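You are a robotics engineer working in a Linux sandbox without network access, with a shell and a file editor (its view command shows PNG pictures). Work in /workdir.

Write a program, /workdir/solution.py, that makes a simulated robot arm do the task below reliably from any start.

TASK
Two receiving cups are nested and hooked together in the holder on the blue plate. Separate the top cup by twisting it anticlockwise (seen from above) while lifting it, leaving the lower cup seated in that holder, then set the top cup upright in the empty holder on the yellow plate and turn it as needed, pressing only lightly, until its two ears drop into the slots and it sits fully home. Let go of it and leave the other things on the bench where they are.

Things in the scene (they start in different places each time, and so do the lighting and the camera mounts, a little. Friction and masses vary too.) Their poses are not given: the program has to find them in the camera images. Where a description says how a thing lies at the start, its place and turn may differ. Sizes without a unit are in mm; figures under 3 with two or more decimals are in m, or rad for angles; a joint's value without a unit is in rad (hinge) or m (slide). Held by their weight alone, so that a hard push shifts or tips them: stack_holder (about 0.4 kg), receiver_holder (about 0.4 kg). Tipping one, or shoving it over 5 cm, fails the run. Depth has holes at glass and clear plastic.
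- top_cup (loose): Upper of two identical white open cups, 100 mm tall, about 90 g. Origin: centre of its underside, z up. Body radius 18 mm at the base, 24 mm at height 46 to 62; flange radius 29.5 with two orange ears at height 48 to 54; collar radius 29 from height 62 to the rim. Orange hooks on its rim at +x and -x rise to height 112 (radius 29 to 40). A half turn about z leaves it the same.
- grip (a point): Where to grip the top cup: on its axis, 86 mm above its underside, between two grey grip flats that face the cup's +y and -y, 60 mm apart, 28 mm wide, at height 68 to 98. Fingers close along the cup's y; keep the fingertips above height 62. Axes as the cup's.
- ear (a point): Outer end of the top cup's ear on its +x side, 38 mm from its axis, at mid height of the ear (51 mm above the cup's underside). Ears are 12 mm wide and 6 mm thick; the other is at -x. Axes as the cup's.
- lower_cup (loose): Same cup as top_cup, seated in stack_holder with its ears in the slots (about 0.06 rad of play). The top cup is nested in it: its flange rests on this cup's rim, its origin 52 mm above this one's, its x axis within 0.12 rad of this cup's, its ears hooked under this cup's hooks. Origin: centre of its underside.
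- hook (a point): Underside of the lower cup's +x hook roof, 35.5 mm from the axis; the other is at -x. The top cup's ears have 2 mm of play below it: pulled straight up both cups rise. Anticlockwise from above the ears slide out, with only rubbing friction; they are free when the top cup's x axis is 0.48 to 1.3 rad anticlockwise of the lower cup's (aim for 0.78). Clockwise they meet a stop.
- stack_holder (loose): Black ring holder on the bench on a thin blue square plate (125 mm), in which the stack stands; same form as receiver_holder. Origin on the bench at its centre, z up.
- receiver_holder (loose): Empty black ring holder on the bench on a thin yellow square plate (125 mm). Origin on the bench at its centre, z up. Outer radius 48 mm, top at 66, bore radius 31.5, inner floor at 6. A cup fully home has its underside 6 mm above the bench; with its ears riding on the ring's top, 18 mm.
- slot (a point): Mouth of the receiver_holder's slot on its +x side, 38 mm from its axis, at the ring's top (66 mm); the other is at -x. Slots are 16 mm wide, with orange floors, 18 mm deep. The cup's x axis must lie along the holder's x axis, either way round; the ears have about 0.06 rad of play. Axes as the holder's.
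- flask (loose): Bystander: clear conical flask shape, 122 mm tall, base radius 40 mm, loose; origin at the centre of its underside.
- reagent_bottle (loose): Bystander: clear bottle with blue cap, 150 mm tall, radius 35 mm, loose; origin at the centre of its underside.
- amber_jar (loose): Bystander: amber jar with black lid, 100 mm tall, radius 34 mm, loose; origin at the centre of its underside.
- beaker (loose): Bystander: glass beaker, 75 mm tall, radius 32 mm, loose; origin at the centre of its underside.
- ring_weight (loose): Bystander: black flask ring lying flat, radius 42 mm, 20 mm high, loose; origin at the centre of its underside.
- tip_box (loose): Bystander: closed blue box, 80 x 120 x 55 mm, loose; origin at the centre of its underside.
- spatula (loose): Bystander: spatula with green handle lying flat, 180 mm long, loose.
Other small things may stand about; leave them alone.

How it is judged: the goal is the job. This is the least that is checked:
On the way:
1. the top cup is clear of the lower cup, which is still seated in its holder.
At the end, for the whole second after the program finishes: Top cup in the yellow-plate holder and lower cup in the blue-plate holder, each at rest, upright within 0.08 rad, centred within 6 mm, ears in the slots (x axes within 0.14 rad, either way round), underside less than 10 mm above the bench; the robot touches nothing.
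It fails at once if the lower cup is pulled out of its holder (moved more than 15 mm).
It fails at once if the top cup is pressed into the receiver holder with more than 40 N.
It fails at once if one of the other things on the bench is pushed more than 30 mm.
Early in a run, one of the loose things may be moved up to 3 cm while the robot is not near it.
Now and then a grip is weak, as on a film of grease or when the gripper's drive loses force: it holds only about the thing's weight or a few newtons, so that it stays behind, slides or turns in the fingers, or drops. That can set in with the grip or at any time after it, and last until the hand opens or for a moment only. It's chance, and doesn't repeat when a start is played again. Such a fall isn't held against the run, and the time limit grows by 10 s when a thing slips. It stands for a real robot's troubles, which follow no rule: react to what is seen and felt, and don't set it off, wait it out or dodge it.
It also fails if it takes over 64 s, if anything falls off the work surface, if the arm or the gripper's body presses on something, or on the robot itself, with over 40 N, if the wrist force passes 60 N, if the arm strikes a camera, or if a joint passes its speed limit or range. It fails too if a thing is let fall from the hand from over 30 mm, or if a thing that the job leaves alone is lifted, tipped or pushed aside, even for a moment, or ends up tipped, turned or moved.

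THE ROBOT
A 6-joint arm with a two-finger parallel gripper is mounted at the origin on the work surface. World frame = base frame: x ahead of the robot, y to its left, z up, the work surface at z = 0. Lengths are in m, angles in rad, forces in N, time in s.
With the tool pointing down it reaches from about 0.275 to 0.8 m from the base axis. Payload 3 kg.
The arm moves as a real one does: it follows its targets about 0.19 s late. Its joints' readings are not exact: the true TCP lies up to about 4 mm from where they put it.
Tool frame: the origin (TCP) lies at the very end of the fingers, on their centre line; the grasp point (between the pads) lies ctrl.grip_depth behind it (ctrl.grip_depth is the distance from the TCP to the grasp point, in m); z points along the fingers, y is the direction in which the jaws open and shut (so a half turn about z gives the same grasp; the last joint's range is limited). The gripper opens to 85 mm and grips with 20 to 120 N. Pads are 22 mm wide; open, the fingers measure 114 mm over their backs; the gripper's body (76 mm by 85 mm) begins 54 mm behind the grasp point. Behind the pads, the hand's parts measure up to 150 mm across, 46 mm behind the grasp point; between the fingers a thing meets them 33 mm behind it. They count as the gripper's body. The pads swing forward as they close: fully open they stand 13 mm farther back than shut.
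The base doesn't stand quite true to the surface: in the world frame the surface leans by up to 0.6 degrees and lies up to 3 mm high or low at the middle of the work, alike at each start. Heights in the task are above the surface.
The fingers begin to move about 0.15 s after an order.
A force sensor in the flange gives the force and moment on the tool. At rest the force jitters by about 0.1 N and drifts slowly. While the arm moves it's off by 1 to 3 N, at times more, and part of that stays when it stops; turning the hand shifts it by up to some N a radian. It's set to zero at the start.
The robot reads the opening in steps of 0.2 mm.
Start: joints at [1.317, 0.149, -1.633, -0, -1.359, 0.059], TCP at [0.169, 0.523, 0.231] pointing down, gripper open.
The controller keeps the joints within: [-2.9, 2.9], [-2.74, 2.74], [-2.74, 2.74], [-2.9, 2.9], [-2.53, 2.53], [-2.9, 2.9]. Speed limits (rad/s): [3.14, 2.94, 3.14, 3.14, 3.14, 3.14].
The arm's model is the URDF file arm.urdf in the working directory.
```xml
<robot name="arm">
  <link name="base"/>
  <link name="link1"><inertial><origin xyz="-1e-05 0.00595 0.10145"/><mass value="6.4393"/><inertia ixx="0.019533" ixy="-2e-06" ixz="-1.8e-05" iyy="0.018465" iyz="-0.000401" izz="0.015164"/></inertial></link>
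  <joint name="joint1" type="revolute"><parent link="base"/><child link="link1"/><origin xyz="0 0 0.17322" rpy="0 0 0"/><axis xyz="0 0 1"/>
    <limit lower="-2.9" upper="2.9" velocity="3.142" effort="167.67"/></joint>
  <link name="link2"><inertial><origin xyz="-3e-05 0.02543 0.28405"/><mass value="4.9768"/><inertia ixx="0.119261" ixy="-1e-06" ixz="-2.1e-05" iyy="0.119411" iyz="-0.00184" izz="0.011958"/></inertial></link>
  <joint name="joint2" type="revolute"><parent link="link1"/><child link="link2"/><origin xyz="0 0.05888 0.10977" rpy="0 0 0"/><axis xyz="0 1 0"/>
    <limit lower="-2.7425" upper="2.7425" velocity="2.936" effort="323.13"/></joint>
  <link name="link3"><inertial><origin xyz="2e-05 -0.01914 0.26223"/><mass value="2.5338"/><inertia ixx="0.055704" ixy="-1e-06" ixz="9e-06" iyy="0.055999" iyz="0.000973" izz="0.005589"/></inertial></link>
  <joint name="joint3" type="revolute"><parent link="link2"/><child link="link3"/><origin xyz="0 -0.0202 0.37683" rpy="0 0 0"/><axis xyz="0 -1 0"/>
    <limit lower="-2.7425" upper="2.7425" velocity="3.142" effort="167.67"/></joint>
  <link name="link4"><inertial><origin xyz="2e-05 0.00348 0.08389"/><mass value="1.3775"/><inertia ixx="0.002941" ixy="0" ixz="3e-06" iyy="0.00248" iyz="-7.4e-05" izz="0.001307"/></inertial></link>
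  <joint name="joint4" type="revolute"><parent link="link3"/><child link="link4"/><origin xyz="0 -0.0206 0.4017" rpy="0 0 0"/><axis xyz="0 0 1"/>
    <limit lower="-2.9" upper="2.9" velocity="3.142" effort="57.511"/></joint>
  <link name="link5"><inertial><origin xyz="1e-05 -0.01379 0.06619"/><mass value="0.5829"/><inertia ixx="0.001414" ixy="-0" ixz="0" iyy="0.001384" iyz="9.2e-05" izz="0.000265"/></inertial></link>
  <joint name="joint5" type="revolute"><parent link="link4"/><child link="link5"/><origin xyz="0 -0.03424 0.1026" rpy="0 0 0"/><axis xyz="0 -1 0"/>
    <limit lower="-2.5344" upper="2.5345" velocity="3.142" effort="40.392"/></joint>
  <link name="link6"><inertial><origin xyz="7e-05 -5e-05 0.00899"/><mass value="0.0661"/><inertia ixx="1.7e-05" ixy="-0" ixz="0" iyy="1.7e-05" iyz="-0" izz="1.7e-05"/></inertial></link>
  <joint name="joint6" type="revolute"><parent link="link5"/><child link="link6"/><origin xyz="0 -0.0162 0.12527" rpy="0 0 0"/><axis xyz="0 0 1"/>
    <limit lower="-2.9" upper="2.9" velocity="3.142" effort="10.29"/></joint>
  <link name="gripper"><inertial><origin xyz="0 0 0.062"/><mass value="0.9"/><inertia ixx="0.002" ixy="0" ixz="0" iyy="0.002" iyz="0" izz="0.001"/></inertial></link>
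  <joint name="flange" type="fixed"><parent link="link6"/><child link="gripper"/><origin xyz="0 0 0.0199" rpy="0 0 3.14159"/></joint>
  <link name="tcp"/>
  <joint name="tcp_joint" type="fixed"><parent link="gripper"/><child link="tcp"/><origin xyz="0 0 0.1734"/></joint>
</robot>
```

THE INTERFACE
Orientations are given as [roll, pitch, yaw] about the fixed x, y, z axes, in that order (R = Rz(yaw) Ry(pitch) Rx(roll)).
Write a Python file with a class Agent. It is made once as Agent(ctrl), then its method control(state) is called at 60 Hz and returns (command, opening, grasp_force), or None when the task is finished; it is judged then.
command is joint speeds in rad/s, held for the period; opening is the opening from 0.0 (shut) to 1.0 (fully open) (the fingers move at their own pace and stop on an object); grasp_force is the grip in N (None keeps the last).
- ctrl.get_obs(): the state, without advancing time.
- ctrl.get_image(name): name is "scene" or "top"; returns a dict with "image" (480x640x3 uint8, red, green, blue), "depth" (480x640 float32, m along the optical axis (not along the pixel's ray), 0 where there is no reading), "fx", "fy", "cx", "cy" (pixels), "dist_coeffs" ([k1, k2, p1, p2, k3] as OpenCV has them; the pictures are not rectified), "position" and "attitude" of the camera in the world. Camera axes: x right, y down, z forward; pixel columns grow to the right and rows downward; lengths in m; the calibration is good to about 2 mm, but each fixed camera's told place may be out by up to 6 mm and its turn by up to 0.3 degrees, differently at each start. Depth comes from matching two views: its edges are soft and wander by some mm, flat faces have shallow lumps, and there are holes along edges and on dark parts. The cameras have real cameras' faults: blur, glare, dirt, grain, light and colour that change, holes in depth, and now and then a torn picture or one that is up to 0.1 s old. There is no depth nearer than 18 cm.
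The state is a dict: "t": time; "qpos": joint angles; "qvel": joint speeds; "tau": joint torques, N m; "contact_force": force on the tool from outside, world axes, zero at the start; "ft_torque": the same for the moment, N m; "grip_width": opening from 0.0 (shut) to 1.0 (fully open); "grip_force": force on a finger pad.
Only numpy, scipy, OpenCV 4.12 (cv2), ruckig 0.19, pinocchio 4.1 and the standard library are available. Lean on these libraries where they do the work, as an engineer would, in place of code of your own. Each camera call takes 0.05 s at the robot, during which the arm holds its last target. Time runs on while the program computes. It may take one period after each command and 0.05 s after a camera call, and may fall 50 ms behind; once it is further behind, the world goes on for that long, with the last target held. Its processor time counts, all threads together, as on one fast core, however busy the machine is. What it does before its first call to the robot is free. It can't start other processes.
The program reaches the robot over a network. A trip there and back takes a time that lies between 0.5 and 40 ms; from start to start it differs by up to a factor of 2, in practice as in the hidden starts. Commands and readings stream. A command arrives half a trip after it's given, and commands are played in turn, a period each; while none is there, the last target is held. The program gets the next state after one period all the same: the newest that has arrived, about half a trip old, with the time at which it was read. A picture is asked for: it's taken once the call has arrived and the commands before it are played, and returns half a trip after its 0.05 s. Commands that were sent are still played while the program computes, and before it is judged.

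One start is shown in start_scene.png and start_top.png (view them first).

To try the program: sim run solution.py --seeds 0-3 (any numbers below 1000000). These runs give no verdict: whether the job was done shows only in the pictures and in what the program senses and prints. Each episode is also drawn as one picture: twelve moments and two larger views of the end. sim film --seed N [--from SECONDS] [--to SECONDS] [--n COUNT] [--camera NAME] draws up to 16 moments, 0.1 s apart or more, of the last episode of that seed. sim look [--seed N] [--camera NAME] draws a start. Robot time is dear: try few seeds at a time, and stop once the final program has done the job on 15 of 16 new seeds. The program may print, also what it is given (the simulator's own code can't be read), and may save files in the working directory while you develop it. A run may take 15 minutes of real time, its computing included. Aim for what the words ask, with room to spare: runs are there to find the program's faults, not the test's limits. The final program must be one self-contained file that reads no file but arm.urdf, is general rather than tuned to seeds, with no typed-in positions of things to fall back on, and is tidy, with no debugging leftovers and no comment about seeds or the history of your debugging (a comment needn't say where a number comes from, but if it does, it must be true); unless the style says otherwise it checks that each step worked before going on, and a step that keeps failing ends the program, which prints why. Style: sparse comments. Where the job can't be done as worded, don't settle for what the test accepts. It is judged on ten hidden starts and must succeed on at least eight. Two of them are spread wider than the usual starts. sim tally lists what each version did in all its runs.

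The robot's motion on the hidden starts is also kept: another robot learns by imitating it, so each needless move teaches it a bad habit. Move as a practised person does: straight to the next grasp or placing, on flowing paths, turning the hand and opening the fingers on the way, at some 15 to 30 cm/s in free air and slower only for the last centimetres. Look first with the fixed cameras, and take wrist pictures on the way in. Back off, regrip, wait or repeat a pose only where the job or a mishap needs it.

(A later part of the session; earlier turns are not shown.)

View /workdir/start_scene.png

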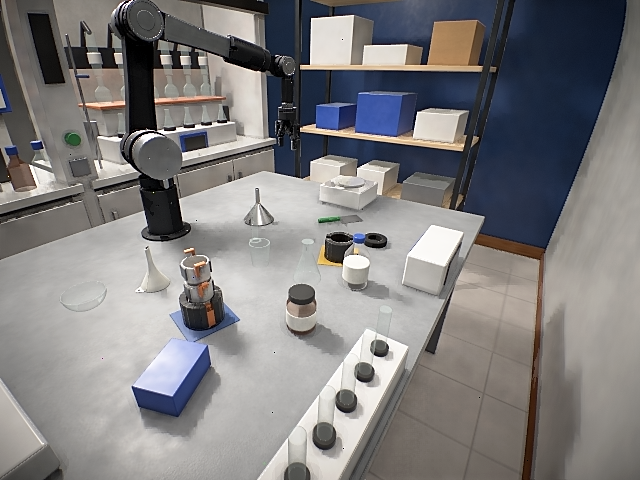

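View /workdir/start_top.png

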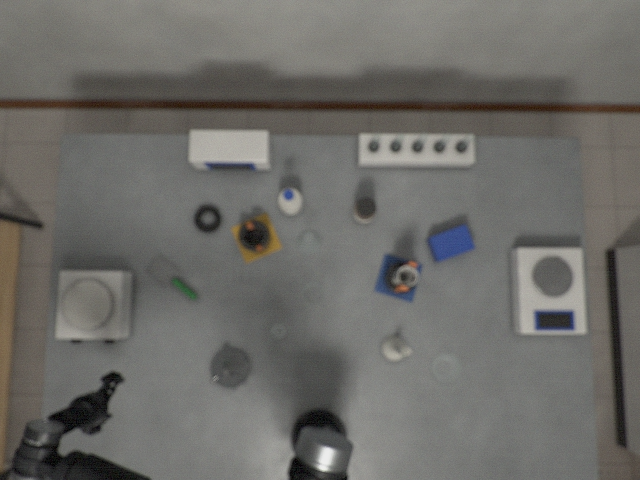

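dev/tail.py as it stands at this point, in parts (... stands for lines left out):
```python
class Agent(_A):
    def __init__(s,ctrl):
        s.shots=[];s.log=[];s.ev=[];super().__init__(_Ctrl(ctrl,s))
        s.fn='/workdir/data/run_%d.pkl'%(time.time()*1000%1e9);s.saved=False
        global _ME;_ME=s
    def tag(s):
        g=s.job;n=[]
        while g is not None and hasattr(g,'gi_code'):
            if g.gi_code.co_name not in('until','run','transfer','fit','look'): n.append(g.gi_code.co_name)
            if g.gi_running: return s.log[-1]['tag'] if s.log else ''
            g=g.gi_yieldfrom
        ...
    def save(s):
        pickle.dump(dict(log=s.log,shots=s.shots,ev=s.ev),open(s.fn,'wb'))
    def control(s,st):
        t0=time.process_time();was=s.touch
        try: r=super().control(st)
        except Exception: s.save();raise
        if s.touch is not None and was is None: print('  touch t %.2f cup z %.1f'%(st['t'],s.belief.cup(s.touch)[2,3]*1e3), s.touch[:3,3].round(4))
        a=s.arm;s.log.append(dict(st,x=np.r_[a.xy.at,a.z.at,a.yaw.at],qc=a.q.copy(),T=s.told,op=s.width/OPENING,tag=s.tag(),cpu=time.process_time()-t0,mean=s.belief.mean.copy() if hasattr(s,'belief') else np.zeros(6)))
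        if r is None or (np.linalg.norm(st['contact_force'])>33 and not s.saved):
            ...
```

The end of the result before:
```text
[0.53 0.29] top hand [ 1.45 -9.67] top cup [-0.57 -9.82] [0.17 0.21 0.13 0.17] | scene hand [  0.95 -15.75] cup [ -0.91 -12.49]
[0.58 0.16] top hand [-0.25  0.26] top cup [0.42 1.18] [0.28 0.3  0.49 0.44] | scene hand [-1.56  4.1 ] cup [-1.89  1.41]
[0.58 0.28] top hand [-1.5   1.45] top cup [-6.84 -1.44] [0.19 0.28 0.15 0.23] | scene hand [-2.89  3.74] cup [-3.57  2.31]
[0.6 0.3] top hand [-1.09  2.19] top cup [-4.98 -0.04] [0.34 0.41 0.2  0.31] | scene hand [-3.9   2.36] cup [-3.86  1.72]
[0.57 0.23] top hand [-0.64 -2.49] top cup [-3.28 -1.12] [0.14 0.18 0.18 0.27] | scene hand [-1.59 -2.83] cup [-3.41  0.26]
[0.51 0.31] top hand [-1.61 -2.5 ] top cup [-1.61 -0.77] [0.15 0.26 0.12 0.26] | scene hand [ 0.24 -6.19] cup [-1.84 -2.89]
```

```bash
cd /workdir; cat > dev/b5.py <<'E'
from util import *
B=load('data/batch.pkl')
for r in B:
    D=load(r['fn']);L=D['log'];S=D['shots'];top=Camera(S[0],1.6);sc=r['cam'];E=[]
    for t,T,ok,M in r['tries']:
        l=next(l for l in L if l['t']>=t);e=(l['T'][:2,3]-l['x'][:2])*1e3;u=l['x'][:2]/np.linalg.norm(l['x'][:2]);E.append(np.array([e@u,u[0]*e[1]-u[1]*e[0]]).round(1))
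    def mar(v,x,**k):
        w=v.camera.window(holder_parts(x),5);return round(v.misfit(holder_parts(x+np.pi/2*(np.arange(len(x))>=2)),w)-v.misfit(holder_parts(x),w))
    r0=finish(View(top,S[0]).fit_holder(r['recv_top'],13))[0];r1=finish(View(sc,S[1]).fit_holder(r0,9))[0]
    v=View(sc,S[-1]);x=finish(v.fit_holder(r['recv'],3,[(SEATED_CUP,pose((*r['recv'][:2],HOME),r['recv'][2]))]))[0];P=[[(SEATED_CUP,pose((*x[:2],z),x[2]))]+holder_parts(x) for z in (HOME,RIDING)];w=sc.window([p[0] for p in P],3)
    print('margins top',mar(View(top,S[0]),r['stack_top']),mar(View(top,S[0]),r0),'scene',mar(View(sc,S[1]),r['stack']),mar(View(sc,S[1]),r1),'home',round(v.misfit(P[1],w)-v.misfit(P[0],w)),'track',*E)
E
python3 dev/b5.py
```

```text
margins top 1046 661 scene 1264 1910 home -775 track [0.3 0.3]
margins top 625 261 scene 1582 1235 home 760 track [ 0.3 -0.5]
margins top 1195 712 scene 1282 1422 home 913 track [0.6 1.2]
margins top 747 556 scene 1465 642 home 248 track [ 0.6 -0. ]
margins top 778 305 scene 1782 763 home 386 track [0.4 0.1]
margins top 668 423 scene 561 1027 home 688 track [ 0.4 -0.6]
margins top 557 625 scene 2205 310 home 533 track [0.5 0.1] [0.4 0. ]
margins top 1166 334 scene 1222 1320 home 821 track [0.4 0.2]
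margins top 622 477 scene 2297 754 home 337 track [ 0.4 -0. ]
margins top 461 317 scene 2340 461 home 457 track [ 0.4 -0. ] [ 0.4 -0. ]
margins top 403 233 scene 2055 1022 home 289 track [ 0.4 -0.1]
margins top 869 558 scene 1401 1332 home 943 track [0.3 0.5]
margins top 868 537 scene 2156 147 home 375 track [0.6 1.4] [ 0.4 -1.4] [0.4 0.1]
```

```bash
cd /workdir; cp solution.py dev/v1.py; python3 - <<'E'
s=open('solution.py').read()
def rep(a,b):
    global s
    assert s.count(a)==1,(s.count(a),a)
    s=s.replace(a,b)
rep("""    def likeliest(self, starts, build, around=()):
        \"\"\"Of several starts, the one at which build's parts explain the picture best. A generator.\"\"\"
        window = self.camera.window([build(x)[0] for x in starts], 3)
        misfits = []
        for x in starts:
            misfits.append(self.misfit([*build(x), *around], window))
            yield
        return starts[np.argmin(misfits)]
""","""    def likeliest(self, cups, around):
        \"\"\"The index of the pose of a cup that explains the picture best. A generator.\"\"\"
        window = self.camera.window([(CUP, cup) for cup in cups], 3)
        misfits = []
        for cup in cups:
            misfits.append(self.misfit([(CUP, cup), *around], window))
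            yield
        return np.argmin(misfits)

    def sees_past(self, point):
        u, v = np.clip(self.camera.project(point), 3, (636, 476)).astype(int)
        behind = self.depth[v - 3:v + 4, u - 3:u + 4] > (point - self.camera.p) @ self.camera.R[:, 2] + 0.045
        return behind.mean() > 0.5
""")
rep("""    def plates(self):""","""    def fit_cup(self, start, tilt_spread, around):
        \"\"\"Refine a cup's pose, keeping the height of its middle. A generator.\"\"\"
        middle = pose((0, 0, CUP_MIDDLE))

        def place(x):
            return pose((*x[:2], 0)) @ start @ middle @ pose((0, 0, 0), *x[2:]) @ np.linalg.inv(middle)

        x, _ = yield from self.fit(lambda x: [(CUP, place(x))], np.zeros(5), (MM, MM, 0.04, 0.03, 0.03),
                                   (6 * MM, 6 * MM, 0.3, tilt_spread, tilt_spread), around)
        return place(x)

    def newcomer(self, earlier, holders):
        \"\"\"The middle of a raised thing with orange on it that an earlier picture from above lacks.\"\"\"
        gone_up = (self.depth > 0) & (earlier.depth - self.depth > 0.025)
        v, u = np.nonzero(gone_up)
        points = self.camera.cloud(self.depth * gone_up, 1)
        keep = points[:, 2] < 0.125
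        for holder in holders:
            keep &= np.linalg.norm(points[:, :2] - holder.x[:2], axis=1) > 0.055
        raised = np.zeros(self.depth.shape, np.float32)
        raised[v[keep], u[keep]] = 1
        r, g, b = cv2.split(cv2.GaussianBlur(self.image.astype(np.float32), (0, 0), 1.0))
        orange = np.clip((r - 2 * g + b + np.minimum(r - g, g - b)) / (r + g + b + 30) - 0.04, 0, 0.05)
        _, best, _, (i, j) = cv2.minMaxLoc(cv2.blur(raised, (21, 21)) * (cv2.blur(orange, (41, 41)) > 2e-4))
        if best < 0.25:
            raise Failure("the cup is nowhere to be seen")
        points = points[keep & (np.hypot(u - i, v - j) < 20)]
        return np.append(points[:, :2].mean(0), np.percentile(points[:, 2], 90))

    def obstacles(self, but_near):
        \"\"\"The tops of the things seen from above, away from a point. Holes in the depth count as glassware.\"\"\"
        holes = cv2.morphologyEx((self.depth == 0).astype(np.uint8), cv2.MORPH_OPEN, np.ones((2, 2), np.uint8))
        solid = self.camera.cloud(self.depth, 2)
        glass = self.camera.cloud(holes * (self.camera.p[2] - 0.1), 1) * (1, 1, 0) + (0, 0, 0.122)
        solid = solid[(solid[:, 2] > 0.018) & (solid[:, 2] < 0.19)]
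        glass = glass[np.linalg.norm(glass[:, :2] - but_near[:2], axis=1) > 0.085]
        return np.vstack([solid[np.linalg.norm(solid[:, :2] - but_near[:2], axis=1) > 0.075], glass])

    def plates(self):""")
rep("GRIP_HEIGHT = 86 * MM\n","GRIP_HEIGHT, COLLAR_HEIGHT, CUP_MIDDLE = 86 * MM, 68 * MM, 58 * MM  # above the cup's underside\n")
rep("""def finish(generator):""","""def clearance(hand, obstacles):
    \"\"\"The gap between the open hand with its wrist, taken as some balls, and the obstacles.\"\"\"
    balls = np.array([(0, 48, 0, 12), (0, -48, 0, 12), (0, 60, 45, 16), (0, -60, 45, 16), (0, 55, 80, 16),
                      (0, -55, 80, 16), (0, 0, 130, 42), (0, 0, 200, 36), (0, 0, 300, 70)]) * MM
    apart = apply(hand, balls[:, :3])[:, None] - obstacles
    apart[..., 2] = np.maximum(apart[..., 2], 0)
    return (np.linalg.norm(apart, axis=2) - balls[:, 3:]).min(initial=1.0)


def finish(generator):""")
rep("""        self.x, self.bias = x, np.zeros(2)
""","""        self.x, self.bias, self.match = x, np.zeros(2), 0.0
""")
rep("""    def seat(self, height):
        return pose((*self.x[:2], height), self.x[2])
""","""    def cup(self, height, turn=0.0):
        return pose((*self.x[:2], height), self.x[2] + turn)

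    def distance(self, T):
        return np.linalg.norm(T[:2, 3] - self.x[:2])
""")
rep("np.diag(np.square([3 * MM, 3 * MM, 2 * MM, 0, 0, 0]))","np.diag(np.square([3 * MM, 3 * MM, 1.5 * MM, 0, 0, 0]))")
rep("""    def new_grip(self):
        self.mean[3:], self.covariance[3:], self.covariance[:, 3:] = 0, 0, 0
        self.loosen([0, 0, 0, 3 * MM, 4 * MM, 0.01])
""","""    def new_grip(self, pitch, pitch_spread):
        self.mean[3:], self.covariance[3:], self.covariance[:, 3:] = (0, 0, pitch), 0, 0
        self.loosen([0, 0, 0, 3 * MM, 4 * MM, pitch_spread])
""")
rep("""    def rests_at(self, told, height):
        self.update(self.cup_rows(told)[2], height - self.cup(told)[2, 3], (0.2 * MM) ** 2)""","""    def rests_at(self, told, height, spread):
        self.update(self.cup_rows(told)[2], height - self.cup(told)[2, 3], spread ** 2)""")
rep("BENCH = pose((0, 0, -3.4 * MM)","BENCH = pose((0, 0, -4.6 * MM)")
a=s.index("class SlotSearch");b=s.index("# ---- Motion ----")
s=s[:a]+'''class SlotSearch:
    """A cloud of guesses at where the opening really is: x, y and yaw from where it seems to be."""

    def __init__(self, yaw, sideways):
        self.ear_play = np.array([-np.sin(yaw), np.cos(yaw)])
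        along = np.array([-sideways[1], sideways[0]])
        spread = [[*(0.7 * MM * sideways), 0], [*(1.8 * MM * along), 0], [0, 0, 0.012]]
        self.guesses = np.random.default_rng(0).standard_t(4, (2000, 3)) @ spread
        self.weights = np.ones(len(self.guesses))

    def passes(self, tries):
        miss = tries[..., None, :] - self.guesses
        ears = abs(miss[..., :2] @ self.ear_play) + 35 * MM * abs(miss[..., 2])
        return (np.hypot(miss[..., 0], miss[..., 1]) < 1.9 * MM) & (ears < 2.1 * MM)

    def next_try(self, blocked, contact):
        """Learn from a blocked try and from the side on which it touched; return the best next one."""
        miss = blocked[:2] - self.guesses[:, :2]
        agrees = miss @ contact / (np.linalg.norm(miss, axis=1) * 15 * MM)
        self.weights *= np.where(self.passes(blocked), 0.03, 1.0) * (0.2 + 1 / (1 + np.exp(-2 * agrees)))
        picks = np.searchsorted(np.cumsum(self.weights), np.linspace(0.01, 0.99, 80) * self.weights.sum())
        covered = self.passes(self.guesses[picks]) * self.weights
        best = covered[np.argmax(covered.sum(1))]
        return best @ self.guesses / best.sum()


'''+s[b:]
rep("""    def nearest_yaw(self, yaw, xy, twist=0.0):
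        \"\"\"Of the yaws a half turn apart, the one that asks least of the last joint, with room for a twist.\"\"\"
        options = self.yaw.at[0] + wrap(yaw - self.yaw.at[0]) + np.pi * np.arange(-2, 3)
        swing = np.arctan2(xy[1], xy[0]) - np.arctan2(self.xy.at[1], self.xy.at[0])
        wrist = self.q[5] + swing - (options - self.yaw.at[0])
        out_of_range = np.maximum(abs(wrist), abs(wrist - twist)) > self.WRIST_RANGE
        return options[np.argmin(abs(wrist - self.q[5]) + 100 * out_of_range)]
""","""    def nearest_yaw(self, yaw, xy):
        \"\"\"Of the yaws a half turn apart, the one that asks least of the last joint and leaves room to twist.\"\"\"
        bearing = np.arctan2(xy[1], xy[0])
        wrist = wrap(bearing - yaw) + np.pi * np.arange(-1, 2)
        out_of_range = np.maximum(abs(wrist), abs(wrist - TWIST)) > self.WRIST_RANGE
        return bearing - wrist[np.argmin(abs(wrist - self.q[5]) + 100 * out_of_range)]
""")
rep("INNER_RADIUS, WRIST_RANGE = 0.33, 2.75","INNER_RADIUS, WRIST_RANGE = 0.33, 2.7")
a=s.index("# ---- The job ----")
s=s[:a]+'''# ---- The job ----

class Agent:
    def __init__(self, ctrl):
        self.ctrl, self.arm = ctrl, Arm(ctrl.grip_depth)
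        self.width, self.holding = OPENING, False
        self.wrenches, self.touch_force, self.touched = deque(maxlen=36), None, False
        self.job = self.run()

    def control(self, state):
        self.state, self.told, self.gap = state, self.arm.hand(state["qpos"]), state["grip_width"] * OPENING
        self.wrenches.append(np.concatenate([state["contact_force"], state["ft_torque"]]))
        self.feel()
        try:
            if self.holding and self.gap < self.width + 2 * MM:
                self.job.throw(Mishap("the cup has slipped from the fingers"))
            else:
                next(self.job)
        except StopIteration:
            return None
        return self.arm.step(), self.width / OPENING, GRIP_FORCE

    def run(self):
        self.arm.start(self.state["qpos"])
        try:
            yield from self.survey()
            yield from self.transfer()
            print("The top cup is home in the receiver.")
        except Failure as failure:
            print(f"Stopped: {failure}.")
            self.arm.brake()
        yield from self.until(lambda: self.arm.done)

    def transfer(self):
        for attempt in range(5):
            try:
                cup, source = yield from (self.recover() if attempt else self.reach_stack())
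                if source is self.receiver and cup[2, 3] < HOME + 4 * MM:
                    return
                yield from self.take(cup, source)
                yield from self.lift(source)
                yield from self.carry()
                yield from self.seat()
                yield from self.let_go()
                return (yield from self.check_home())
            except Mishap as mishap:
                print(f"At {self.state['t']:.1f} s: {mishap}.")
                self.holding, self.touch_force = False, None
        raise Failure("too many mishaps")

    # -- Sensing --

    @staticmethod
    def until(condition, seconds=8.0):
        for _ in range(round(seconds / DT)):
            if condition():
                return True
            yield
        return False

    def wait(self, seconds):
        yield from self.until(lambda: False, seconds)

    def expect_touch(self, force):
        self.touch_force, self.touched = force, False

    def feel(self):
        """On the way down, stop at the first touch and take back the lead that the target has on the arm."""
        if self.touch_force:
            self.unloaded = np.median(self.wrenches, axis=0)
            if self.load(1)[2] > self.touch_force + 20 * abs(self.arm.z.input.current_velocity[0]):
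                self.touch_force, self.touched = None, True
                self.arm.z.jump([self.told[2, 3] + 1.5 * MM])

    def load(self, periods):
        return np.mean(list(self.wrenches)[-periods:], axis=0) - self.unloaded

    def firm(self):
        return self.state["grip_force"] > 0.6 * GRIP_FORCE and abs(self.gap - 59.5 * MM) < 2 * MM

    def cup_height(self):
        return self.belief.cup(self.told)[2, 3]

    def told_height(self, cup_height):
        return cup_height + GRIP_HEIGHT - self.belief.mean[2] - self.belief.mean[4]

    def nearest_holder(self, T):
        return min(self.stack, self.receiver, key=lambda holder: holder.distance(T))

    def hand_parts(self, told):
        return [(hand_mesh(min(self.gap, OPENING)), self.belief.hand(told))]

    def parts_in_air(self, told):
        return self.hand_parts(told) + ([(CUP, self.belief.cup(told))] if self.holding else [])

    def look(self, holder):
        """A scene picture, the hand's told pose in it, and how far that may be off for the picture's age."""
        told, shot = self.told, self.ctrl.get_image("scene")
        age_error = 0.025 * self.arm.velocity(self.state["qpos"], self.state["qvel"])
        yield
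        return View(self.scene.without(holder.bias), shot), told, age_error

    def look_down(self):
        return View(self.top, self.ctrl.get_image("top"))

    def survey(self):
        for _ in range(4):
            try:
                return (yield from self.find_holders())
            except Mishap as mishap:
                print(f"Looking again: {mishap}.")
                yield
        raise Failure("the holders can't be found")

    def find_holders(self):
        top_shot, scene_shot = self.ctrl.get_image("top"), self.ctrl.get_image("scene")
        self.top, self.scene = Camera(top_shot, 1.6), Camera(scene_shot, 0.68)
        self.first_view = view = View(self.top, top_shot)
        holders = []
        for (x, y, yaw), n in zip(view.plates(), (4, 3)):
            x, _, match = finish(view.fit_holder([x, y, yaw, yaw][:n], 3))
            window = self.top.window(holder_parts(x), 5)
            turned = x + np.pi / 2 * (np.arange(n) >= 2)
            if view.misfit(holder_parts(turned), window) < view.misfit(holder_parts(x), window):
                x, _, match = finish(view.fit_holder(turned, 1))
            holders.append(Holder(x))
        self.stack, self.receiver = holders
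        self.belief = HandBelief(np.zeros(2))
        self.head_for(self.stack_cup())
        yield from self.compare_cameras(View(self.scene, scene_shot))

    def compare_cameras(self, view):
        """Measure the scene camera's bias at each holder, leaning on the other where one is badly seen."""
        biases, weights = [], []
        for holder, other in (self.stack, self.receiver), (self.receiver, self.stack):
            x, covariance, holder.match = yield from view.fit_holder(holder.x, 9, holder_parts(other.x))
            biases.append(x[:2] - holder.x[:2])
            if holder.match < MIN_MATCH or np.linalg.norm(biases[-1]) > 22 * MM:
                holder.match, covariance = 0.0, np.eye(2)
            elif holder is self.stack:
                holder.x[3] = (holder.x[3] + x[3]) / 2
            weights.append(np.linalg.inv(9 * covariance[:2, :2] + np.eye(2) * (0.4 * MM) ** 2))
        if not (self.stack.match or self.receiver.match):
            raise Mishap("the scene camera doesn't confirm the holders")
        tie = np.eye(2) / (2.3 * MM) ** 2
        system = np.block([[weights[0] + tie, -tie], [-tie, weights[1] + tie]])
        solved = np.linalg.solve(system, np.concatenate([w @ b for w, b in zip(weights, biases)]))
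        self.stack.bias, self.receiver.bias = solved[:2], solved[2:]
        self.belief = HandBelief(-self.stack.bias / 2)

    def follow(self, holder):
        """Look for a holder again. A move is believed once two pictures agree; a small change is camera bias."""
        previous = None
        for _ in range(3):
            view, told, _ = yield from self.look(holder)
            x, covariance, match = yield from view.fit_holder(holder.x, 20, self.parts_in_air(told))
            change = x[:2] - holder.x[:2]
            if match < max(MIN_MATCH, 0.65 * holder.match):
                continue
            if np.linalg.norm(change) < 4 * MM:
                holder.bias = holder.bias + np.linalg.solve(np.eye(2) + covariance[:2, :2] / (0.5 * MM) ** 2, change)
                return
            if previous is not None and np.linalg.norm(x[:2] - previous[:2]) < 2.5 * MM:
                holder.x = x
                return
            previous = x

    def follow_from_above(self, holder, view):
        x, _, match = yield from view.fit_holder(holder.x[:3], 13, holder.parts()[1:])
        if match > MIN_MATCH and np.linalg.norm(x[:2] - holder.x[:2]) > MM:
            holder.x[:3] = x

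    def sight_hand(self, holder, around):
        view, told, age_error = yield from self.look(holder)
        (shape, hand), = parts = self.hand_parts(told)
        middle = apply(hand, HAND_MIDDLE)
        across = view.camera.across(middle)
        shift, match = view.search(parts, 6)
        start = across @ view.camera.shifted(middle, shift, np.cross(*across))
        x, covariance = yield from view.fit(lambda x: [(shape, pose(x @ across) @ hand)], start, (MM, MM),
                                            (5 * MM, 5 * MM), around)
        if match > 0.3 and np.linalg.norm(x) < 14 * MM:
            late = across @ age_error
            noise = 9 * covariance + np.diag([0.7 * MM, 1.5 * MM]) ** 2 + np.outer(late, late)
            self.belief.update(np.pad(across, ((0, 0), (0, 3))), x, noise)

    def sight_cup(self, holder):
        """Refine the belief from a picture of the cup in the hand; return the picture and the told pose."""
        view, told, age_error = yield from self.look(holder)
        (shape, hand), = self.hand_parts(told)
        grip = self.belief.cup(told) @ pose((0, 0, GRIP_HEIGHT))
        across, hand_across = view.camera.across(grip[:3, 3]), view.camera.across(apply(hand, HAND_MIDDLE))

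        def cup(x):
            return pose(x[2:4] @ across) @ grip @ pose(pitch=x[4]) @ pose((0, 0, -GRIP_HEIGHT))

        starts = [np.array([0, 0, 0, slid * MM, 0]) for slid in (0, 6, 12, -6, -12, -18, -24)]
        best = yield from view.likeliest([cup(x) for x in starts], [(shape, hand), *holder.parts()])
        x, covariance = yield from view.fit(lambda x: [(shape, pose(x[:2] @ hand_across) @ hand), (CUP, cup(x))],
                                            starts[best], (MM, MM, MM, MM, 0.025), (5 * MM,) * 4 + (0.1,),
                                            holder.parts())
        if np.linalg.norm(x[2:4] - x[:2] * (0, 1)) > 8 * MM or abs(x[3] - x[1]) > 4.5 * MM or abs(x[4]) > 0.08:
            print("The cup has shifted in the fingers.")
            self.belief.loosen([0, 0, 0, 2 * MM, 15 * MM, 0.15])
        rows = np.vstack([np.pad(hand_across, ((0, 0), (0, 3))), across @ self.belief.cup_rows(told), np.eye(6)[5]])
        late = np.concatenate([hand_across @ age_error, across @ age_error, [0]])
        noise = 9 * covariance + np.diag([0.7 * MM, 1.5 * MM, 0.4 * MM, 0.5 * MM, 0.02]) ** 2 + np.outer(late, late)
        self.belief.update(rows, x, noise)
        return view, told

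    # -- Steering --

    def steer(self, position, yaw, pitch, speed):
        """Send everything but the height to a true pose of the hand; return the told height of that pose."""
        told = position - self.belief.mean[:3]
        seconds = max(np.linalg.norm(told[:2] - self.arm.xy.at) / speed, 0.4)
        self.arm.xy.go(told[:2], speed)
        self.arm.yaw.go([yaw], np.clip(abs(yaw - self.arm.yaw.at[0]) / seconds, 0.3, 1.6))
        self.arm.tilt.go([pitch, 0], 0.8)
        return told[2]

    def aim(self, hand, speed):
        yaw = self.arm.nearest_yaw(yaw_of(hand), hand[:2, 3])
        return self.steer(hand[:3, 3], yaw, pitch_of(hand) * np.cos(yaw - yaw_of(hand)), speed)

    def aim_cup(self, speed, nudge=np.zeros(3)):
        """Steer so that the cup's flange and ears come above the receiver's opening."""
        xy = self.receiver.x[:2] + nudge[:2]
        xy -= OUTWARD_CREEP * xy / np.linalg.norm(xy)
        cup = pose((*xy, RIDING), self.arm.nearest_yaw(self.receiver.x[2] + nudge[2], xy))
        self.aim(cup @ np.linalg.inv(self.belief.in_hand()), speed)

    def head_for(self, cup):
        height = max(self.aim(upright_grip(cup), TRAVEL_SPEED) + 55 * MM, SAFE_HEIGHT)
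        seconds = self.arm.xy.left / TRAVEL_SPEED + 0.5
        self.arm.z.go([height], max(abs(height - self.arm.z.at[0]) / seconds, 0.01))

    # -- Steps --

    def stack_cup(self):
        return pose((*self.stack.x[:2], NESTED), self.stack.x[3])

    def reach_stack(self):
        self.head_for(self.stack_cup())
        yield from self.until(lambda: self.arm.xy.left < 0.09)
        yield from self.follow(self.stack)
        return self.stack_cup(), self.stack

    def take(self, cup, source):
        grip, holder = upright_grip(cup), self.nearest_holder(cup)
        self.head_for(cup)
        yield from self.until(lambda: self.arm.xy.left < 6 * MM and self.arm.yaw.left < 0.1)
        height = self.aim(grip, 0.1)
        self.arm.z.go([height], lambda z: np.interp(z - height, (50 * MM, 80 * MM), (0.06, 0.18)))
        self.expect_touch(4.0)
        yield from self.until(lambda: self.touched or self.told[2, 3] < height + 46 * MM)
        yield from self.sight_hand(holder, [(SEATED_CUP, cup), *holder.parts()])
        self.aim(grip, 0.05)
        yield from self.until(lambda: self.arm.done)
        if self.touched:
            raise Mishap("a finger has met something above the grip")
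        self.touch_force = None
        self.arm.z.go([height + 3 * MM], 0.01)  # the pads swing down as they close
        yield from self.close()
        self.view_at_grasp = self.look_down()
        if not (yield from self.until(self.firm, 0.5)):
            raise Mishap("the grip is not firm on the flats")
        self.holding, doubt = True, 10 if source is self.receiver else 1
        self.belief.new_grip(pitch_of(np.linalg.inv(self.told) @ cup, wrapped=True), 0.01 * doubt)
        self.belief.rests_at(self.told, cup[2, 3], 0.2 * MM * doubt)
        if source is self.stack:
            self.arm.yaw.go(self.arm.yaw.at + wrap(self.stack.x[2] + TWIST - self.arm.yaw.at), 1.3)
        yield from self.sight_cup(holder)

    def close(self):
        for self.width in np.linspace(76 * MM, 50 * MM, 26):
            yield

    def lift(self, source):
        """Lift as the twist frees the ears, gently at first."""
        yield from self.until(lambda: self.arm.yaw.left < TWIST - UNHOOKED)
        start, top = self.told[2, 3], RIDING + 30 * MM if source is self.receiver else CARRY
        self.arm.z.go([self.told_height(top)], lambda z: np.interp(z - start, (6 * MM, 27 * MM), (0.03, 0.2)))
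        yield from self.until(lambda: self.told[2, 3] > start + MM or not self.firm())
        if not self.firm():
            self.arm.z.jump([self.told[2, 3]])
            raise Mishap("the grip has gone slack")
        if source is self.stack:
            yield from self.follow_from_above(self.receiver, self.view_at_grasp)
        yield from self.until(lambda: self.arm.z.at[0] >= self.told_height(min(top - MM, 128 * MM)))
        if source is self.stack:
            view, told, _ = yield from self.look(self.stack)
            lifted = self.stack.cup(max(self.belief.cup(told)[2, 3] - NESTED + HOME, RIDING))
            if (yield from view.likeliest([self.stack.cup(HOME), lifted], self.stack.parts()[:1] + self.parts_in_air(told))):
                raise Failure("the lower cup has come along")

    def carry(self):
        self.aim_cup(TRAVEL_SPEED)
        self.belief.loosen([1.6 * MM, 1.6 * MM, 0.15 * MM, 0.3 * MM, 0.1 * MM, 0.005])
        yield from self.until(lambda: self.arm.xy.left < 0.06)
        self.arm.z.go([min(self.told_height(90 * MM), self.arm.z.goal[0])], 0.16)
        yield from self.follow(self.receiver)
        self.aim_cup(TRAVEL_SPEED)
        yield from self.until(lambda: self.arm.xy.left < 5 * MM and self.arm.yaw.left < 0.2)

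    def lower(self, height):
        """Lower the cup, slowest where the ring's top or the floor may be met."""
        heights = np.array([7.5, 9.5, 14, 15.3, 20, 22, 38, 50, 80, 110]) * MM
        speeds = np.array([6, 22, 22, 7, 7, 16, 22, 80, 140, 180]) * MM
        self.arm.z.go([self.told_height(height)], lambda z: np.interp(z - self.told_height(0), heights, speeds))

    def seat(self):
        search = SlotSearch(self.receiver.x[2], self.scene.across(self.receiver.cup(RIDING)[:3, 3])[0, :2])
        self.expect_touch(5.5)
        self.lower(RIDING + 2 * MM)
        yield from self.until(lambda: self.touched or self.cup_height() < 42 * MM)
        yield from self.sight_cup(self.receiver)
        if not self.touched:
            self.aim_cup(0.03)
        for _ in range(9):
            if not self.touched:
                yield from self.press_home()
            if self.cup_height() < RIDING - 6 * MM:
                return
            yield from self.realign(search)
            self.expect_touch(5.5)
        raise Failure("the ears don't find the slots")

    def press_home(self):
        def settled():
            off = np.linalg.norm(self.told[:2, 3] - self.arm.xy.goal)
            return self.touched or (off < 0.9 * MM and self.arm.yaw.done and self.arm.tilt.done)

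        self.lower(RIDING + 2 * MM)
        yield from self.until(lambda: self.touched or self.arm.z.left < 2.5 * MM)
        yield from self.until(settled, 0.9)
        if not self.touched:
            self.lower(HOME - 4 * MM)
            yield from self.until(lambda: self.touched or self.cup_height() < RIDING - 7 * MM)
        if not self.touched:
            self.touch_force = 2.5
            yield from self.until(lambda: self.touched or self.arm.z.done)
        self.touch_force = None

    def realign(self, search):
        """The cup rests on the ring: ease it off and shift it to the likeliest place not yet tried."""
        yield from self.wait(0.1)
        load, start = self.load(5), self.told[2, 3]
        if abs(self.cup_height() - RIDING) < 2 * MM:
            self.belief.rests_at(self.told, RIDING - 0.3 * MM, 0.3 * MM)
        self.arm.z.go([start + 13 * MM], 0.04)  # joint friction holds the arm until its target is well ahead
        view, told = yield from self.sight_cup(self.receiver)
        x, _, match = yield from view.fit_holder(self.receiver.x, 3, self.parts_in_air(told))
        if match > MIN_MATCH and np.linalg.norm(x[:2] - self.receiver.x[:2]) > 1.5 * MM:
            self.receiver.x[:2] = x[:2]
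        flange = self.belief.cup(told) @ pose((0, 0, 48 * MM))
        tried = np.append(flange[:2, 3] - self.receiver.x[:2], wrap(yaw_of(flange) - self.receiver.x[2]))
        lever = SENSOR_HEIGHT + told[2, 3] - flange[2, 3]
        contact = np.array([-load[4] - lever * load[0], load[3] - lever * load[1]]) / max(load[2], 3.0)
        if self.told[2, 3] < start + MM:
            self.arm.z.go([start + 22 * MM])
            yield from self.until(lambda: self.told[2, 3] > start + MM, 1.0)
        self.aim_cup(0.03, search.next_try(tried, contact))

    def let_go(self):
        self.holding, self.width = False, 76 * MM
        if not (yield from self.until(lambda: self.gap > 73 * MM or self.state["grip_force"] < 1, 1.0)):
            raise Failure("the fingers don't open")
        self.arm.z.go([self.told[2, 3] + 65 * MM], 0.15)

    def check_home(self):
        yield from self.until(lambda: self.arm.z.done)
        view, told, _ = yield from self.look(self.receiver)
        around = self.receiver.parts() + self.hand_parts(told)
        riding = yield from view.likeliest([self.receiver.cup(HOME), self.receiver.cup(RIDING)], around)
        if riding or not self.touched:
            raise Mishap("the cup may not be home")

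    # -- After a mishap --

    def recover(self):
        """Find the top cup and have it upright; return its pose and its holder, if it is in one."""
        lost_at = self.told
        self.arm.brake()
        self.width = OPENING
        yield from self.until(lambda: self.gap > 66 * MM, 1.0)
        self.arm.z.go([max(self.arm.z.at[0], SAFE_HEIGHT)], 0.15)
        yield from self.until(lambda: self.arm.done)
        self.arm.tilt.go([0, 0], 0.8)
        yield from self.wait(0.3)
        holder = self.nearest_holder(lost_at)
        heights = (NESTED, NESTED + 12 * MM) if holder is self.stack else (HOME, RIDING)
        view, told, _ = yield from self.look(holder)
        if holder.distance(lost_at) < 0.12 and not view.sees_past(holder.cup(heights[0] + 82 * MM)[:3, 3]):
            return (yield from self.find_in(holder, heights, view, self.hand_parts(told))), holder
        cup = yield from self.find_on_bench(lost_at)
        if cup[2, 2] > 0.9:
            return cup, None
        yield from self.stand_in_receiver(cup)
        return (yield from self.recover())

    @staticmethod
    def find_in(holder, heights, view, around):
        cups = [holder.cup(height, turn) for height in heights for turn in np.arange(14) * np.pi / 14]
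        around = around + holder.parts()
        cup = cups[(yield from view.likeliest(cups, around))]
        return (yield from view.fit_cup(cup, 0.1 if len(holder.x) == 3 else 0.01, around))

    def find_on_bench(self, lost_at):
        """Swing the arm out of the top camera's view and find the fallen cup, standing or lying."""
        bearing = np.arctan2(lost_at[1, 3], lost_at[0, 3])
        aside = np.sign(bearing) * max(abs(bearing) + 0.55, 0.95)
        self.arm.z.go([self.told_height(CARRY)], 0.2)
        self.steer(0.42 * np.array([np.cos(aside), np.sin(aside), 0]), aside + wrap(self.arm.yaw.at[0] - aside), 0, TRAVEL_SPEED)
        yield from self.until(lambda: self.arm.done)
        yield from self.wait(0.25)
        self.last_view = view = self.look_down()
        for holder in self.stack, self.receiver:
            yield from self.follow_from_above(holder, view)
        *xy, top = view.newcomer(self.first_view, (self.stack, self.receiver))
        if top > 0.078:
            guesses = [pose((*xy, 0), yaw) for yaw in np.arange(8) * np.pi / 8]
        else:
            guesses = [pose((*xy, 29.5 * MM), yaw, np.pi / 2) @ pose((0, 0, -CUP_MIDDLE), np.pi / 2 + roll)
                       for yaw in np.arange(18) * np.pi / 9 for roll in (-0.6, 0, 0.6)]
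        matches = []
        for guess in guesses:
            shift, match = view.search([(CUP, guess)], 5)
            guess[:3, 3] += self.top.shifted(np.array([*xy, top]), shift, (0, 0, 1))
            matches.append(match)
            yield
        around, cups = self.stack.parts() + self.receiver.parts(), []
        for index in np.argsort(matches)[-4:]:
            cups.append((yield from view.fit_cup(guesses[index], 0.01 if top > 0.078 else 0.15, around)))
        cup = cups[(yield from view.likeliest(cups, around))]
        grip = upright_grip(cup) if cup[2, 2] > 0.9 else slanted_grip(cup)
        if not 0.34 < np.linalg.norm(grip[:2, 3]) < 0.76 or clearance(grip, view.obstacles(np.array(xy))) < 0:
            raise Failure("the fallen cup can't be reached without touching something else")
        self.belief.loosen([1.5 * MM, 1.5 * MM, 0, 0, 0, 0])
        return cup

    def stand_in_receiver(self, cup):
        """Take a lying cup by its collar, swing it upright and set it on the receiver."""
        grip = slanted_grip(cup)
        bearing = np.arctan2(self.receiver.x[1], self.receiver.x[0])
        options = [pose((*self.receiver.x[:2], RIDING + COLLAR_HEIGHT), bearing + side * turn, SLANT - np.pi / 2)
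                   for side in (1, -1) for turn in (1.6, 1.3, 1.9, 2.2, 1.1)]
        obstacles = self.last_view.obstacles(self.receiver.x)
        obstacles = obstacles[np.linalg.norm(obstacles[:, :2] - grip[:2, 3], axis=1) > 0.07]
        gaps = [min(clearance(hand, obstacles), 0.03) for hand in options]
        if max(gaps) < 0:
            raise Failure("there is no room to stand the fallen cup in the receiver")
        height = self.aim(grip, TRAVEL_SPEED)
        yield from self.until(lambda: self.arm.xy.left < 0.01 and self.arm.yaw.done and self.arm.tilt.done)
        self.arm.z.go([height], lambda z: np.interp(z - height, (45 * MM, 90 * MM), (0.025, 0.18)))
        self.expect_touch(4.0)
        yield from self.until(lambda: self.arm.done)
        self.touch_force = None
        if self.told[2, 3] > height + 12 * MM:
            raise Mishap("a finger has met something above the fallen cup")
        self.arm.z.go([self.arm.z.at[0] + 4 * MM], 0.01)
        yield from self.close()
        if not (yield from self.until(lambda: self.state["grip_force"] > 0.6 * GRIP_FORCE, 0.7)):
            raise Mishap("the fallen cup is not gripped")
        self.holding = True
        self.arm.z.go([self.told_height(CARRY)], lambda z: np.interp(z - height, (5 * MM, 30 * MM), (0.04, 0.2)))
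        yield from self.until(lambda: self.arm.z.left < 0.06)
        hand, flipped = options[np.argmax(gaps)], np.sign(self.arm.tilt.goal[0]) < 0
        yaw = bearing + wrap(yaw_of(hand) + np.pi * flipped - bearing, 2 * np.pi)
        height = self.steer(hand[:3, 3], yaw, pitch_of(hand) * (-1 if flipped else 1), TRAVEL_SPEED)
        yield from self.until(lambda: self.arm.done)
        self.arm.z.go([height - 6 * MM], lambda z: np.interp(z - height, (10 * MM, 55 * MM, 90 * MM), (0.012, 0.04, 0.15)))
        self.expect_touch(3.0)
        yield from self.until(lambda: self.arm.done)
        self.touch_force, self.holding, self.width = None, False, OPENING
        yield from self.until(lambda: self.gap > OPENING - 3 * MM, 1.0)
        back = self.told[:3, 3] + 60 * MM * self.told[:3, 2]
        self.arm.xy.go(back[:2], 0.1)
        self.arm.z.go([back[2]], 0.1)
        yield from self.until(lambda: self.arm.done)
'''
rep("""def wrap(angle""","""def pitch_of(T):
    \"\"\"The tilt about the y axis, signed by the lean toward the direction that yaw_of gives.\"\"\"
    return np.arctan2(-T[2, 0], T[2, 2])


def upright_grip(cup):
    return pose(apply(cup, np.array([0, 0, GRIP_HEIGHT])), yaw_of(cup))


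def slanted_grip(cup):
    \"\"\"The grip on a lying cup's collar, between ears and hooks, with the hand leaning over its mouth.\"\"\"
    return pose(apply(cup, np.array([0, 0, COLLAR_HEIGHT])), np.arctan2(cup[1, 2], cup[0, 2]), SLANT)


def wrap(angle""")
rep("pitch_of(np.linalg.inv(self.told) @ cup, wrapped=True)","self.told[:3, 0] @ cup[:3, 2]")
rep("""    @property
    def done(self):
        return all(""","""    def velocity(self, q, speeds):
        return pin.computeFrameJacobian(self.model, self.data, np.asarray(q), self.frame,
                                        pin.LOCAL_WORLD_ALIGNED)[:3] @ speeds

    def brake(self):
        for axes in self.axes:
            axes.brake()

    @property
    def done(self):
        return all(""")
rep("FLANGE_HEIGHT = 155 * MM  # above the grasp point\n","HAND_MIDDLE, SENSOR_HEIGHT = np.array([0, 0, 70 * MM]), 155 * MM  # above the grasp point\n")
rep("CARRY = 170 * MM  # clears the tallest bystander\n","CARRY, SAFE_HEIGHT = 170 * MM, 195 * MM  # at these the cup and the grasp point clear all that stands about\n")
rep("TRAVEL_SPEED = 0.28\n","SLANT = 0.5\nTRAVEL_SPEED = 0.28\nOUTWARD_CREEP = 0.4 * MM  # of the arm from its target while it sinks slowly\nMIN_MATCH = 0.42\n")
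rep("self.at = np.array(position, float, ndmin=1)","self.at = np.array(position, float)")
rep("np.array(goal, float, ndmin=1)","np.array(goal, float)")
open('solution.py','w').write(s)
s=open('dev/tail.py').read()
s=s.replace("was=s.touch","was=s.touched").replace("if s.touch is not None and was is None: print('  touch t %.2f cup z %.1f'%(st['t'],s.belief.cup(s.touch)[2,3]*1e3), s.touch[:3,3].round(4))","if s.touched and not was: print('  touch t %.2f cup z %.1f'%(st['t'],s.cup_height()*1e3), s.told[:3,3].round(4))")
s=s.replace("'run_%d.pkl'","X").replace("s.fn='/workdir/data/run_%d.pkl'%(time.time()*1000%1e9)","s.fn='/workdir/data/run_%d.pkl'%(time.time()*1e6%1e12)").replace("'until','run'","'until','wait','likeliest','fit_holder','run'")
s+="""
_n=SlotSearch.next_try
def _nt(s,b,c):
    r=_n(s,b,c);print('   blocked at',(b*1e3).round(1),'contact',(c*1e3).round(),'next',(r*1e3).round(1));return r
SlotSearch.next_try=_nt
_fh=View.fit_holder
def _fh2(s,start,reach,around=()):
    x,c,m=yield from _fh(s,start,reach,around)
    if VERBOSE and _ME.state['t']>1: print('  t %.2f holder'%_ME.state['t'],'top' if s.camera.blur>1 else 'scene',((x-start)*1e3).round(1),'match %.2f'%m)
    return x,c,m
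View.fit_holder=_fh2
"""
open('dev/tail.py','w').write(s)
E
bash dev/go.sh 7-9 | grep -v drawn
```

```text
seed 7: ran (17.1 s, 0.07 s of it while the program computed)
  peaks (forces smoothed over 0.04 s; joint_speed as a share of its limit): {'wrist_N': 12.44, 'joint_speed': 0.39}
  printed:
      t 3.24 holder scene [-0.4  0.2  7.5 24.5] match 0.77
      t 4.11 inn [-3.2 -0.6] sd [0.7 2.1] -> [-5.4 -2.5 -0.2  0.   0.   0. ]
      t 5.11 inn [-1.1] sd [0.2] -> [-5.5 -2.4 -0.3 -0.  -1.   0.7]
      t 5.57 inn [-0.2  0.3  1.3  0.6 20. ] sd [ 0.7  1.5  0.5  0.7 24.9] -> [-6.9 -1.  -0.6  1.9 -0.6  3.1]
      t 6.38 holder top [-13.8  -7.5  -1.5] match 1.19
      t 8.38 holder scene [ -0.3   0.5 -11.6] match 0.90
      t 9.98 inn [-2.   1.2 -2.6 -0.1 -4.7] sd [ 0.8  1.7  0.6  0.9 23.8] -> [-8.7 -1.6 -0.3  1.5 -0.9  2.8]
      touch t 11.28 cup z 17.8 [0.6019 0.2022 0.1051]
      t 11.38 inn [-0.1] sd [0.3] -> [-8.7 -1.6 -0.3  1.5 -0.9  2.8]
      t 11.83 inn [-0.1 -0.5 -0.3 -1.5  4.1] sd [ 0.8  1.7  0.6  0.9 27.7] -> [-8.2 -2.7 -0.3  1.4 -1.   3.1]
      t 12.05 holder scene [ -0.1   0.  -14.1] match 0.74
       blocked at [ 0.6 -1.  -0.1] contact [-8.  1.] next [-0.6  1.4  1.3]
      touch t 14.77 cup z 6.0 [0.6009 0.2045 0.0933]
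    The top cup is home in the receiver.
      /workdir/data/run_219993736203.pkl stack [ 0.472 -0.21  -0.34  -0.23 ] recv [0.594 0.201 0.451] bias [6.9 0.2] [ 9.1 -0. ] match 0.80 0.81 cpu>16ms 3
seed 8: ran (20.06 s, 0.07 s of it while the program computed)
  peaks (forces smoothed over 0.04 s; joint_speed as a share of its limit): {'wrist_N': 12.48, 'joint_speed': 0.4}
  printed:
      t 1.91 holder scene [-0.  -0.4  5.7 -2.6] match 0.78
      t 2.77 inn [ 1.1 -3.7] sd [0.9 2.6] -> [-2.   2.4 -0.9  0.   0.   0. ]
      t 3.82 inn [-0.3] sd [0.2] -> [-2.   2.4 -0.9 -0.  -0.3  0.7]
      t 4.27 inn [-0.4 -2.9 -1.5 -3.8 -4.5] sd [ 0.8  1.7  0.7  1.  30.4] -> [ 0.4 -2.9 -1.3 -1.  -0.   0.9]
      t 5.18 holder top [15.4  3.  -0.5] match 1.17
      t 7.82 holder scene [-0.5  0.3 -2.5] match 1.06
      t 9.38 inn [ -1.8   0.3  -0.7  -0.2 -13.1] sd [ 0.7  1.7  0.5  1.  23.2] -> [-0.3 -3.8 -1.2 -0.5 -0.1 -1.6]
      touch t 11.50 cup z 16.4 [ 0.614  -0.3067  0.1037]
      t 11.60 inn [1.6] sd [0.3] -> [ 0.2 -4.3 -0.8 -0.5  0.2 -1.4]
      t 12.05 inn [-0.6  0.2 -0.2  1.3 21.8] sd [ 0.7  1.5  0.5  0.7 24.5] -> [-0.8 -3.7 -1.  -0.4  0.5  1.2]
      t 12.27 holder scene [-0.4  0.3 -2.9] match 0.75
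       blocked at [0.2 0.1 0. ] contact [-14.  46.] next [ 2.1 -1.7  0.5]
      touch t 14.22 cup z 18.6 [ 0.6166 -0.3078  0.1051]
      t 14.32 inn [-0.8] sd [0.3] -> [-1.  -3.5 -1.2 -0.5  0.3  1.2]
      t 14.77 inn [ -0.4  -0.4   0.    0.1 -12.8] sd [ 0.7  1.5  0.5  0.7 25. ] -> [-1.2 -3.5 -1.3 -0.4  0.5 -0.4]
      t 14.98 holder scene [-3.1  1.8 -2.6] match 0.75
       blocked at [ 5.7 -2.6  1.9] contact [10. -8.] next [ 2.  -1.6  1. ]
      touch t 17.72 cup z 6.6 [ 0.6129 -0.3075  0.0934]
    The top cup is home in the receiver.
      /workdir/data/run_219993659907.pkl stack [0.524 0.295 0.355 0.362] recv [ 0.61  -0.309 -0.179] bias [ 7.  -5.2] [7.3 0.1] match 0.80 1.06 cpu>16ms 12
seed 9: ran (16.85 s, 0.07 s of it while the program computed)
  peaks (forces smoothed over 0.04 s; joint_speed as a share of its limit): {'wrist_N': 14.0, 'joint_speed': 0.4}
  printed:
      t 3.17 holder scene [ 0.2 -0.   8.7 -7.5] match 0.88
      t 4.03 inn [-1.6  2.2] sd [0.8 2. ] -> [3.3 1.3 0.6 0.  0.  0. ]
      t 5.03 inn [-1.9] sd [0.2] -> [ 3.3  1.4  0.4 -0.  -1.8  0.6]
      t 5.48 inn [-0.3  1.1  0.2  1.   0.9] sd [ 0.7  1.5  0.6  0.7 24.1] -> [ 2.1  2.7  0.5  0.3 -1.8  0.6]
      t 6.38 holder top [ 18.9   7.1 -12.6] match 1.10
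      t 8.18 holder scene [-0.4  0.8  6.8] match 1.02
      t 9.78 inn [ 2.1  0.5  1.6 -1.2  2.4] sd [ 0.8  1.7  0.7  1.1 28.3] -> [ 4.1  2.6  0.8  0.2 -2.1  0.8]
      touch t 10.95 cup z 17.9 [0.519  0.2433 0.1052]
      t 11.05 inn [-0.1] sd [0.3] -> [ 4.   2.7  0.7  0.2 -2.1  0.8]
      t 11.50 inn [ 0.3  0.1 -0.3 -1.1  7.6] sd [ 0.8  1.6  0.8  0.9 31.5] -> [ 4.6  1.9  0.9  0.  -2.3  1.2]
      t 11.72 holder scene [ 0.1 -0.1  1.3] match 0.69
       blocked at [ 0.4 -0.9  0. ] contact [14. -8.] next [-0.9  1.4  0.6]
      touch t 14.52 cup z 6.0 [0.5179 0.2454 0.0934]
    The top cup is home in the receiver.
      /workdir/data/run_219993537076.pkl stack [ 0.618 -0.119  0.326  0.374] recv [0.523 0.246 0.568] bias [-9.9 -2.8] [-11.6  -1.5] match 0.84 0.93 cpu>16ms 2
3 run
```

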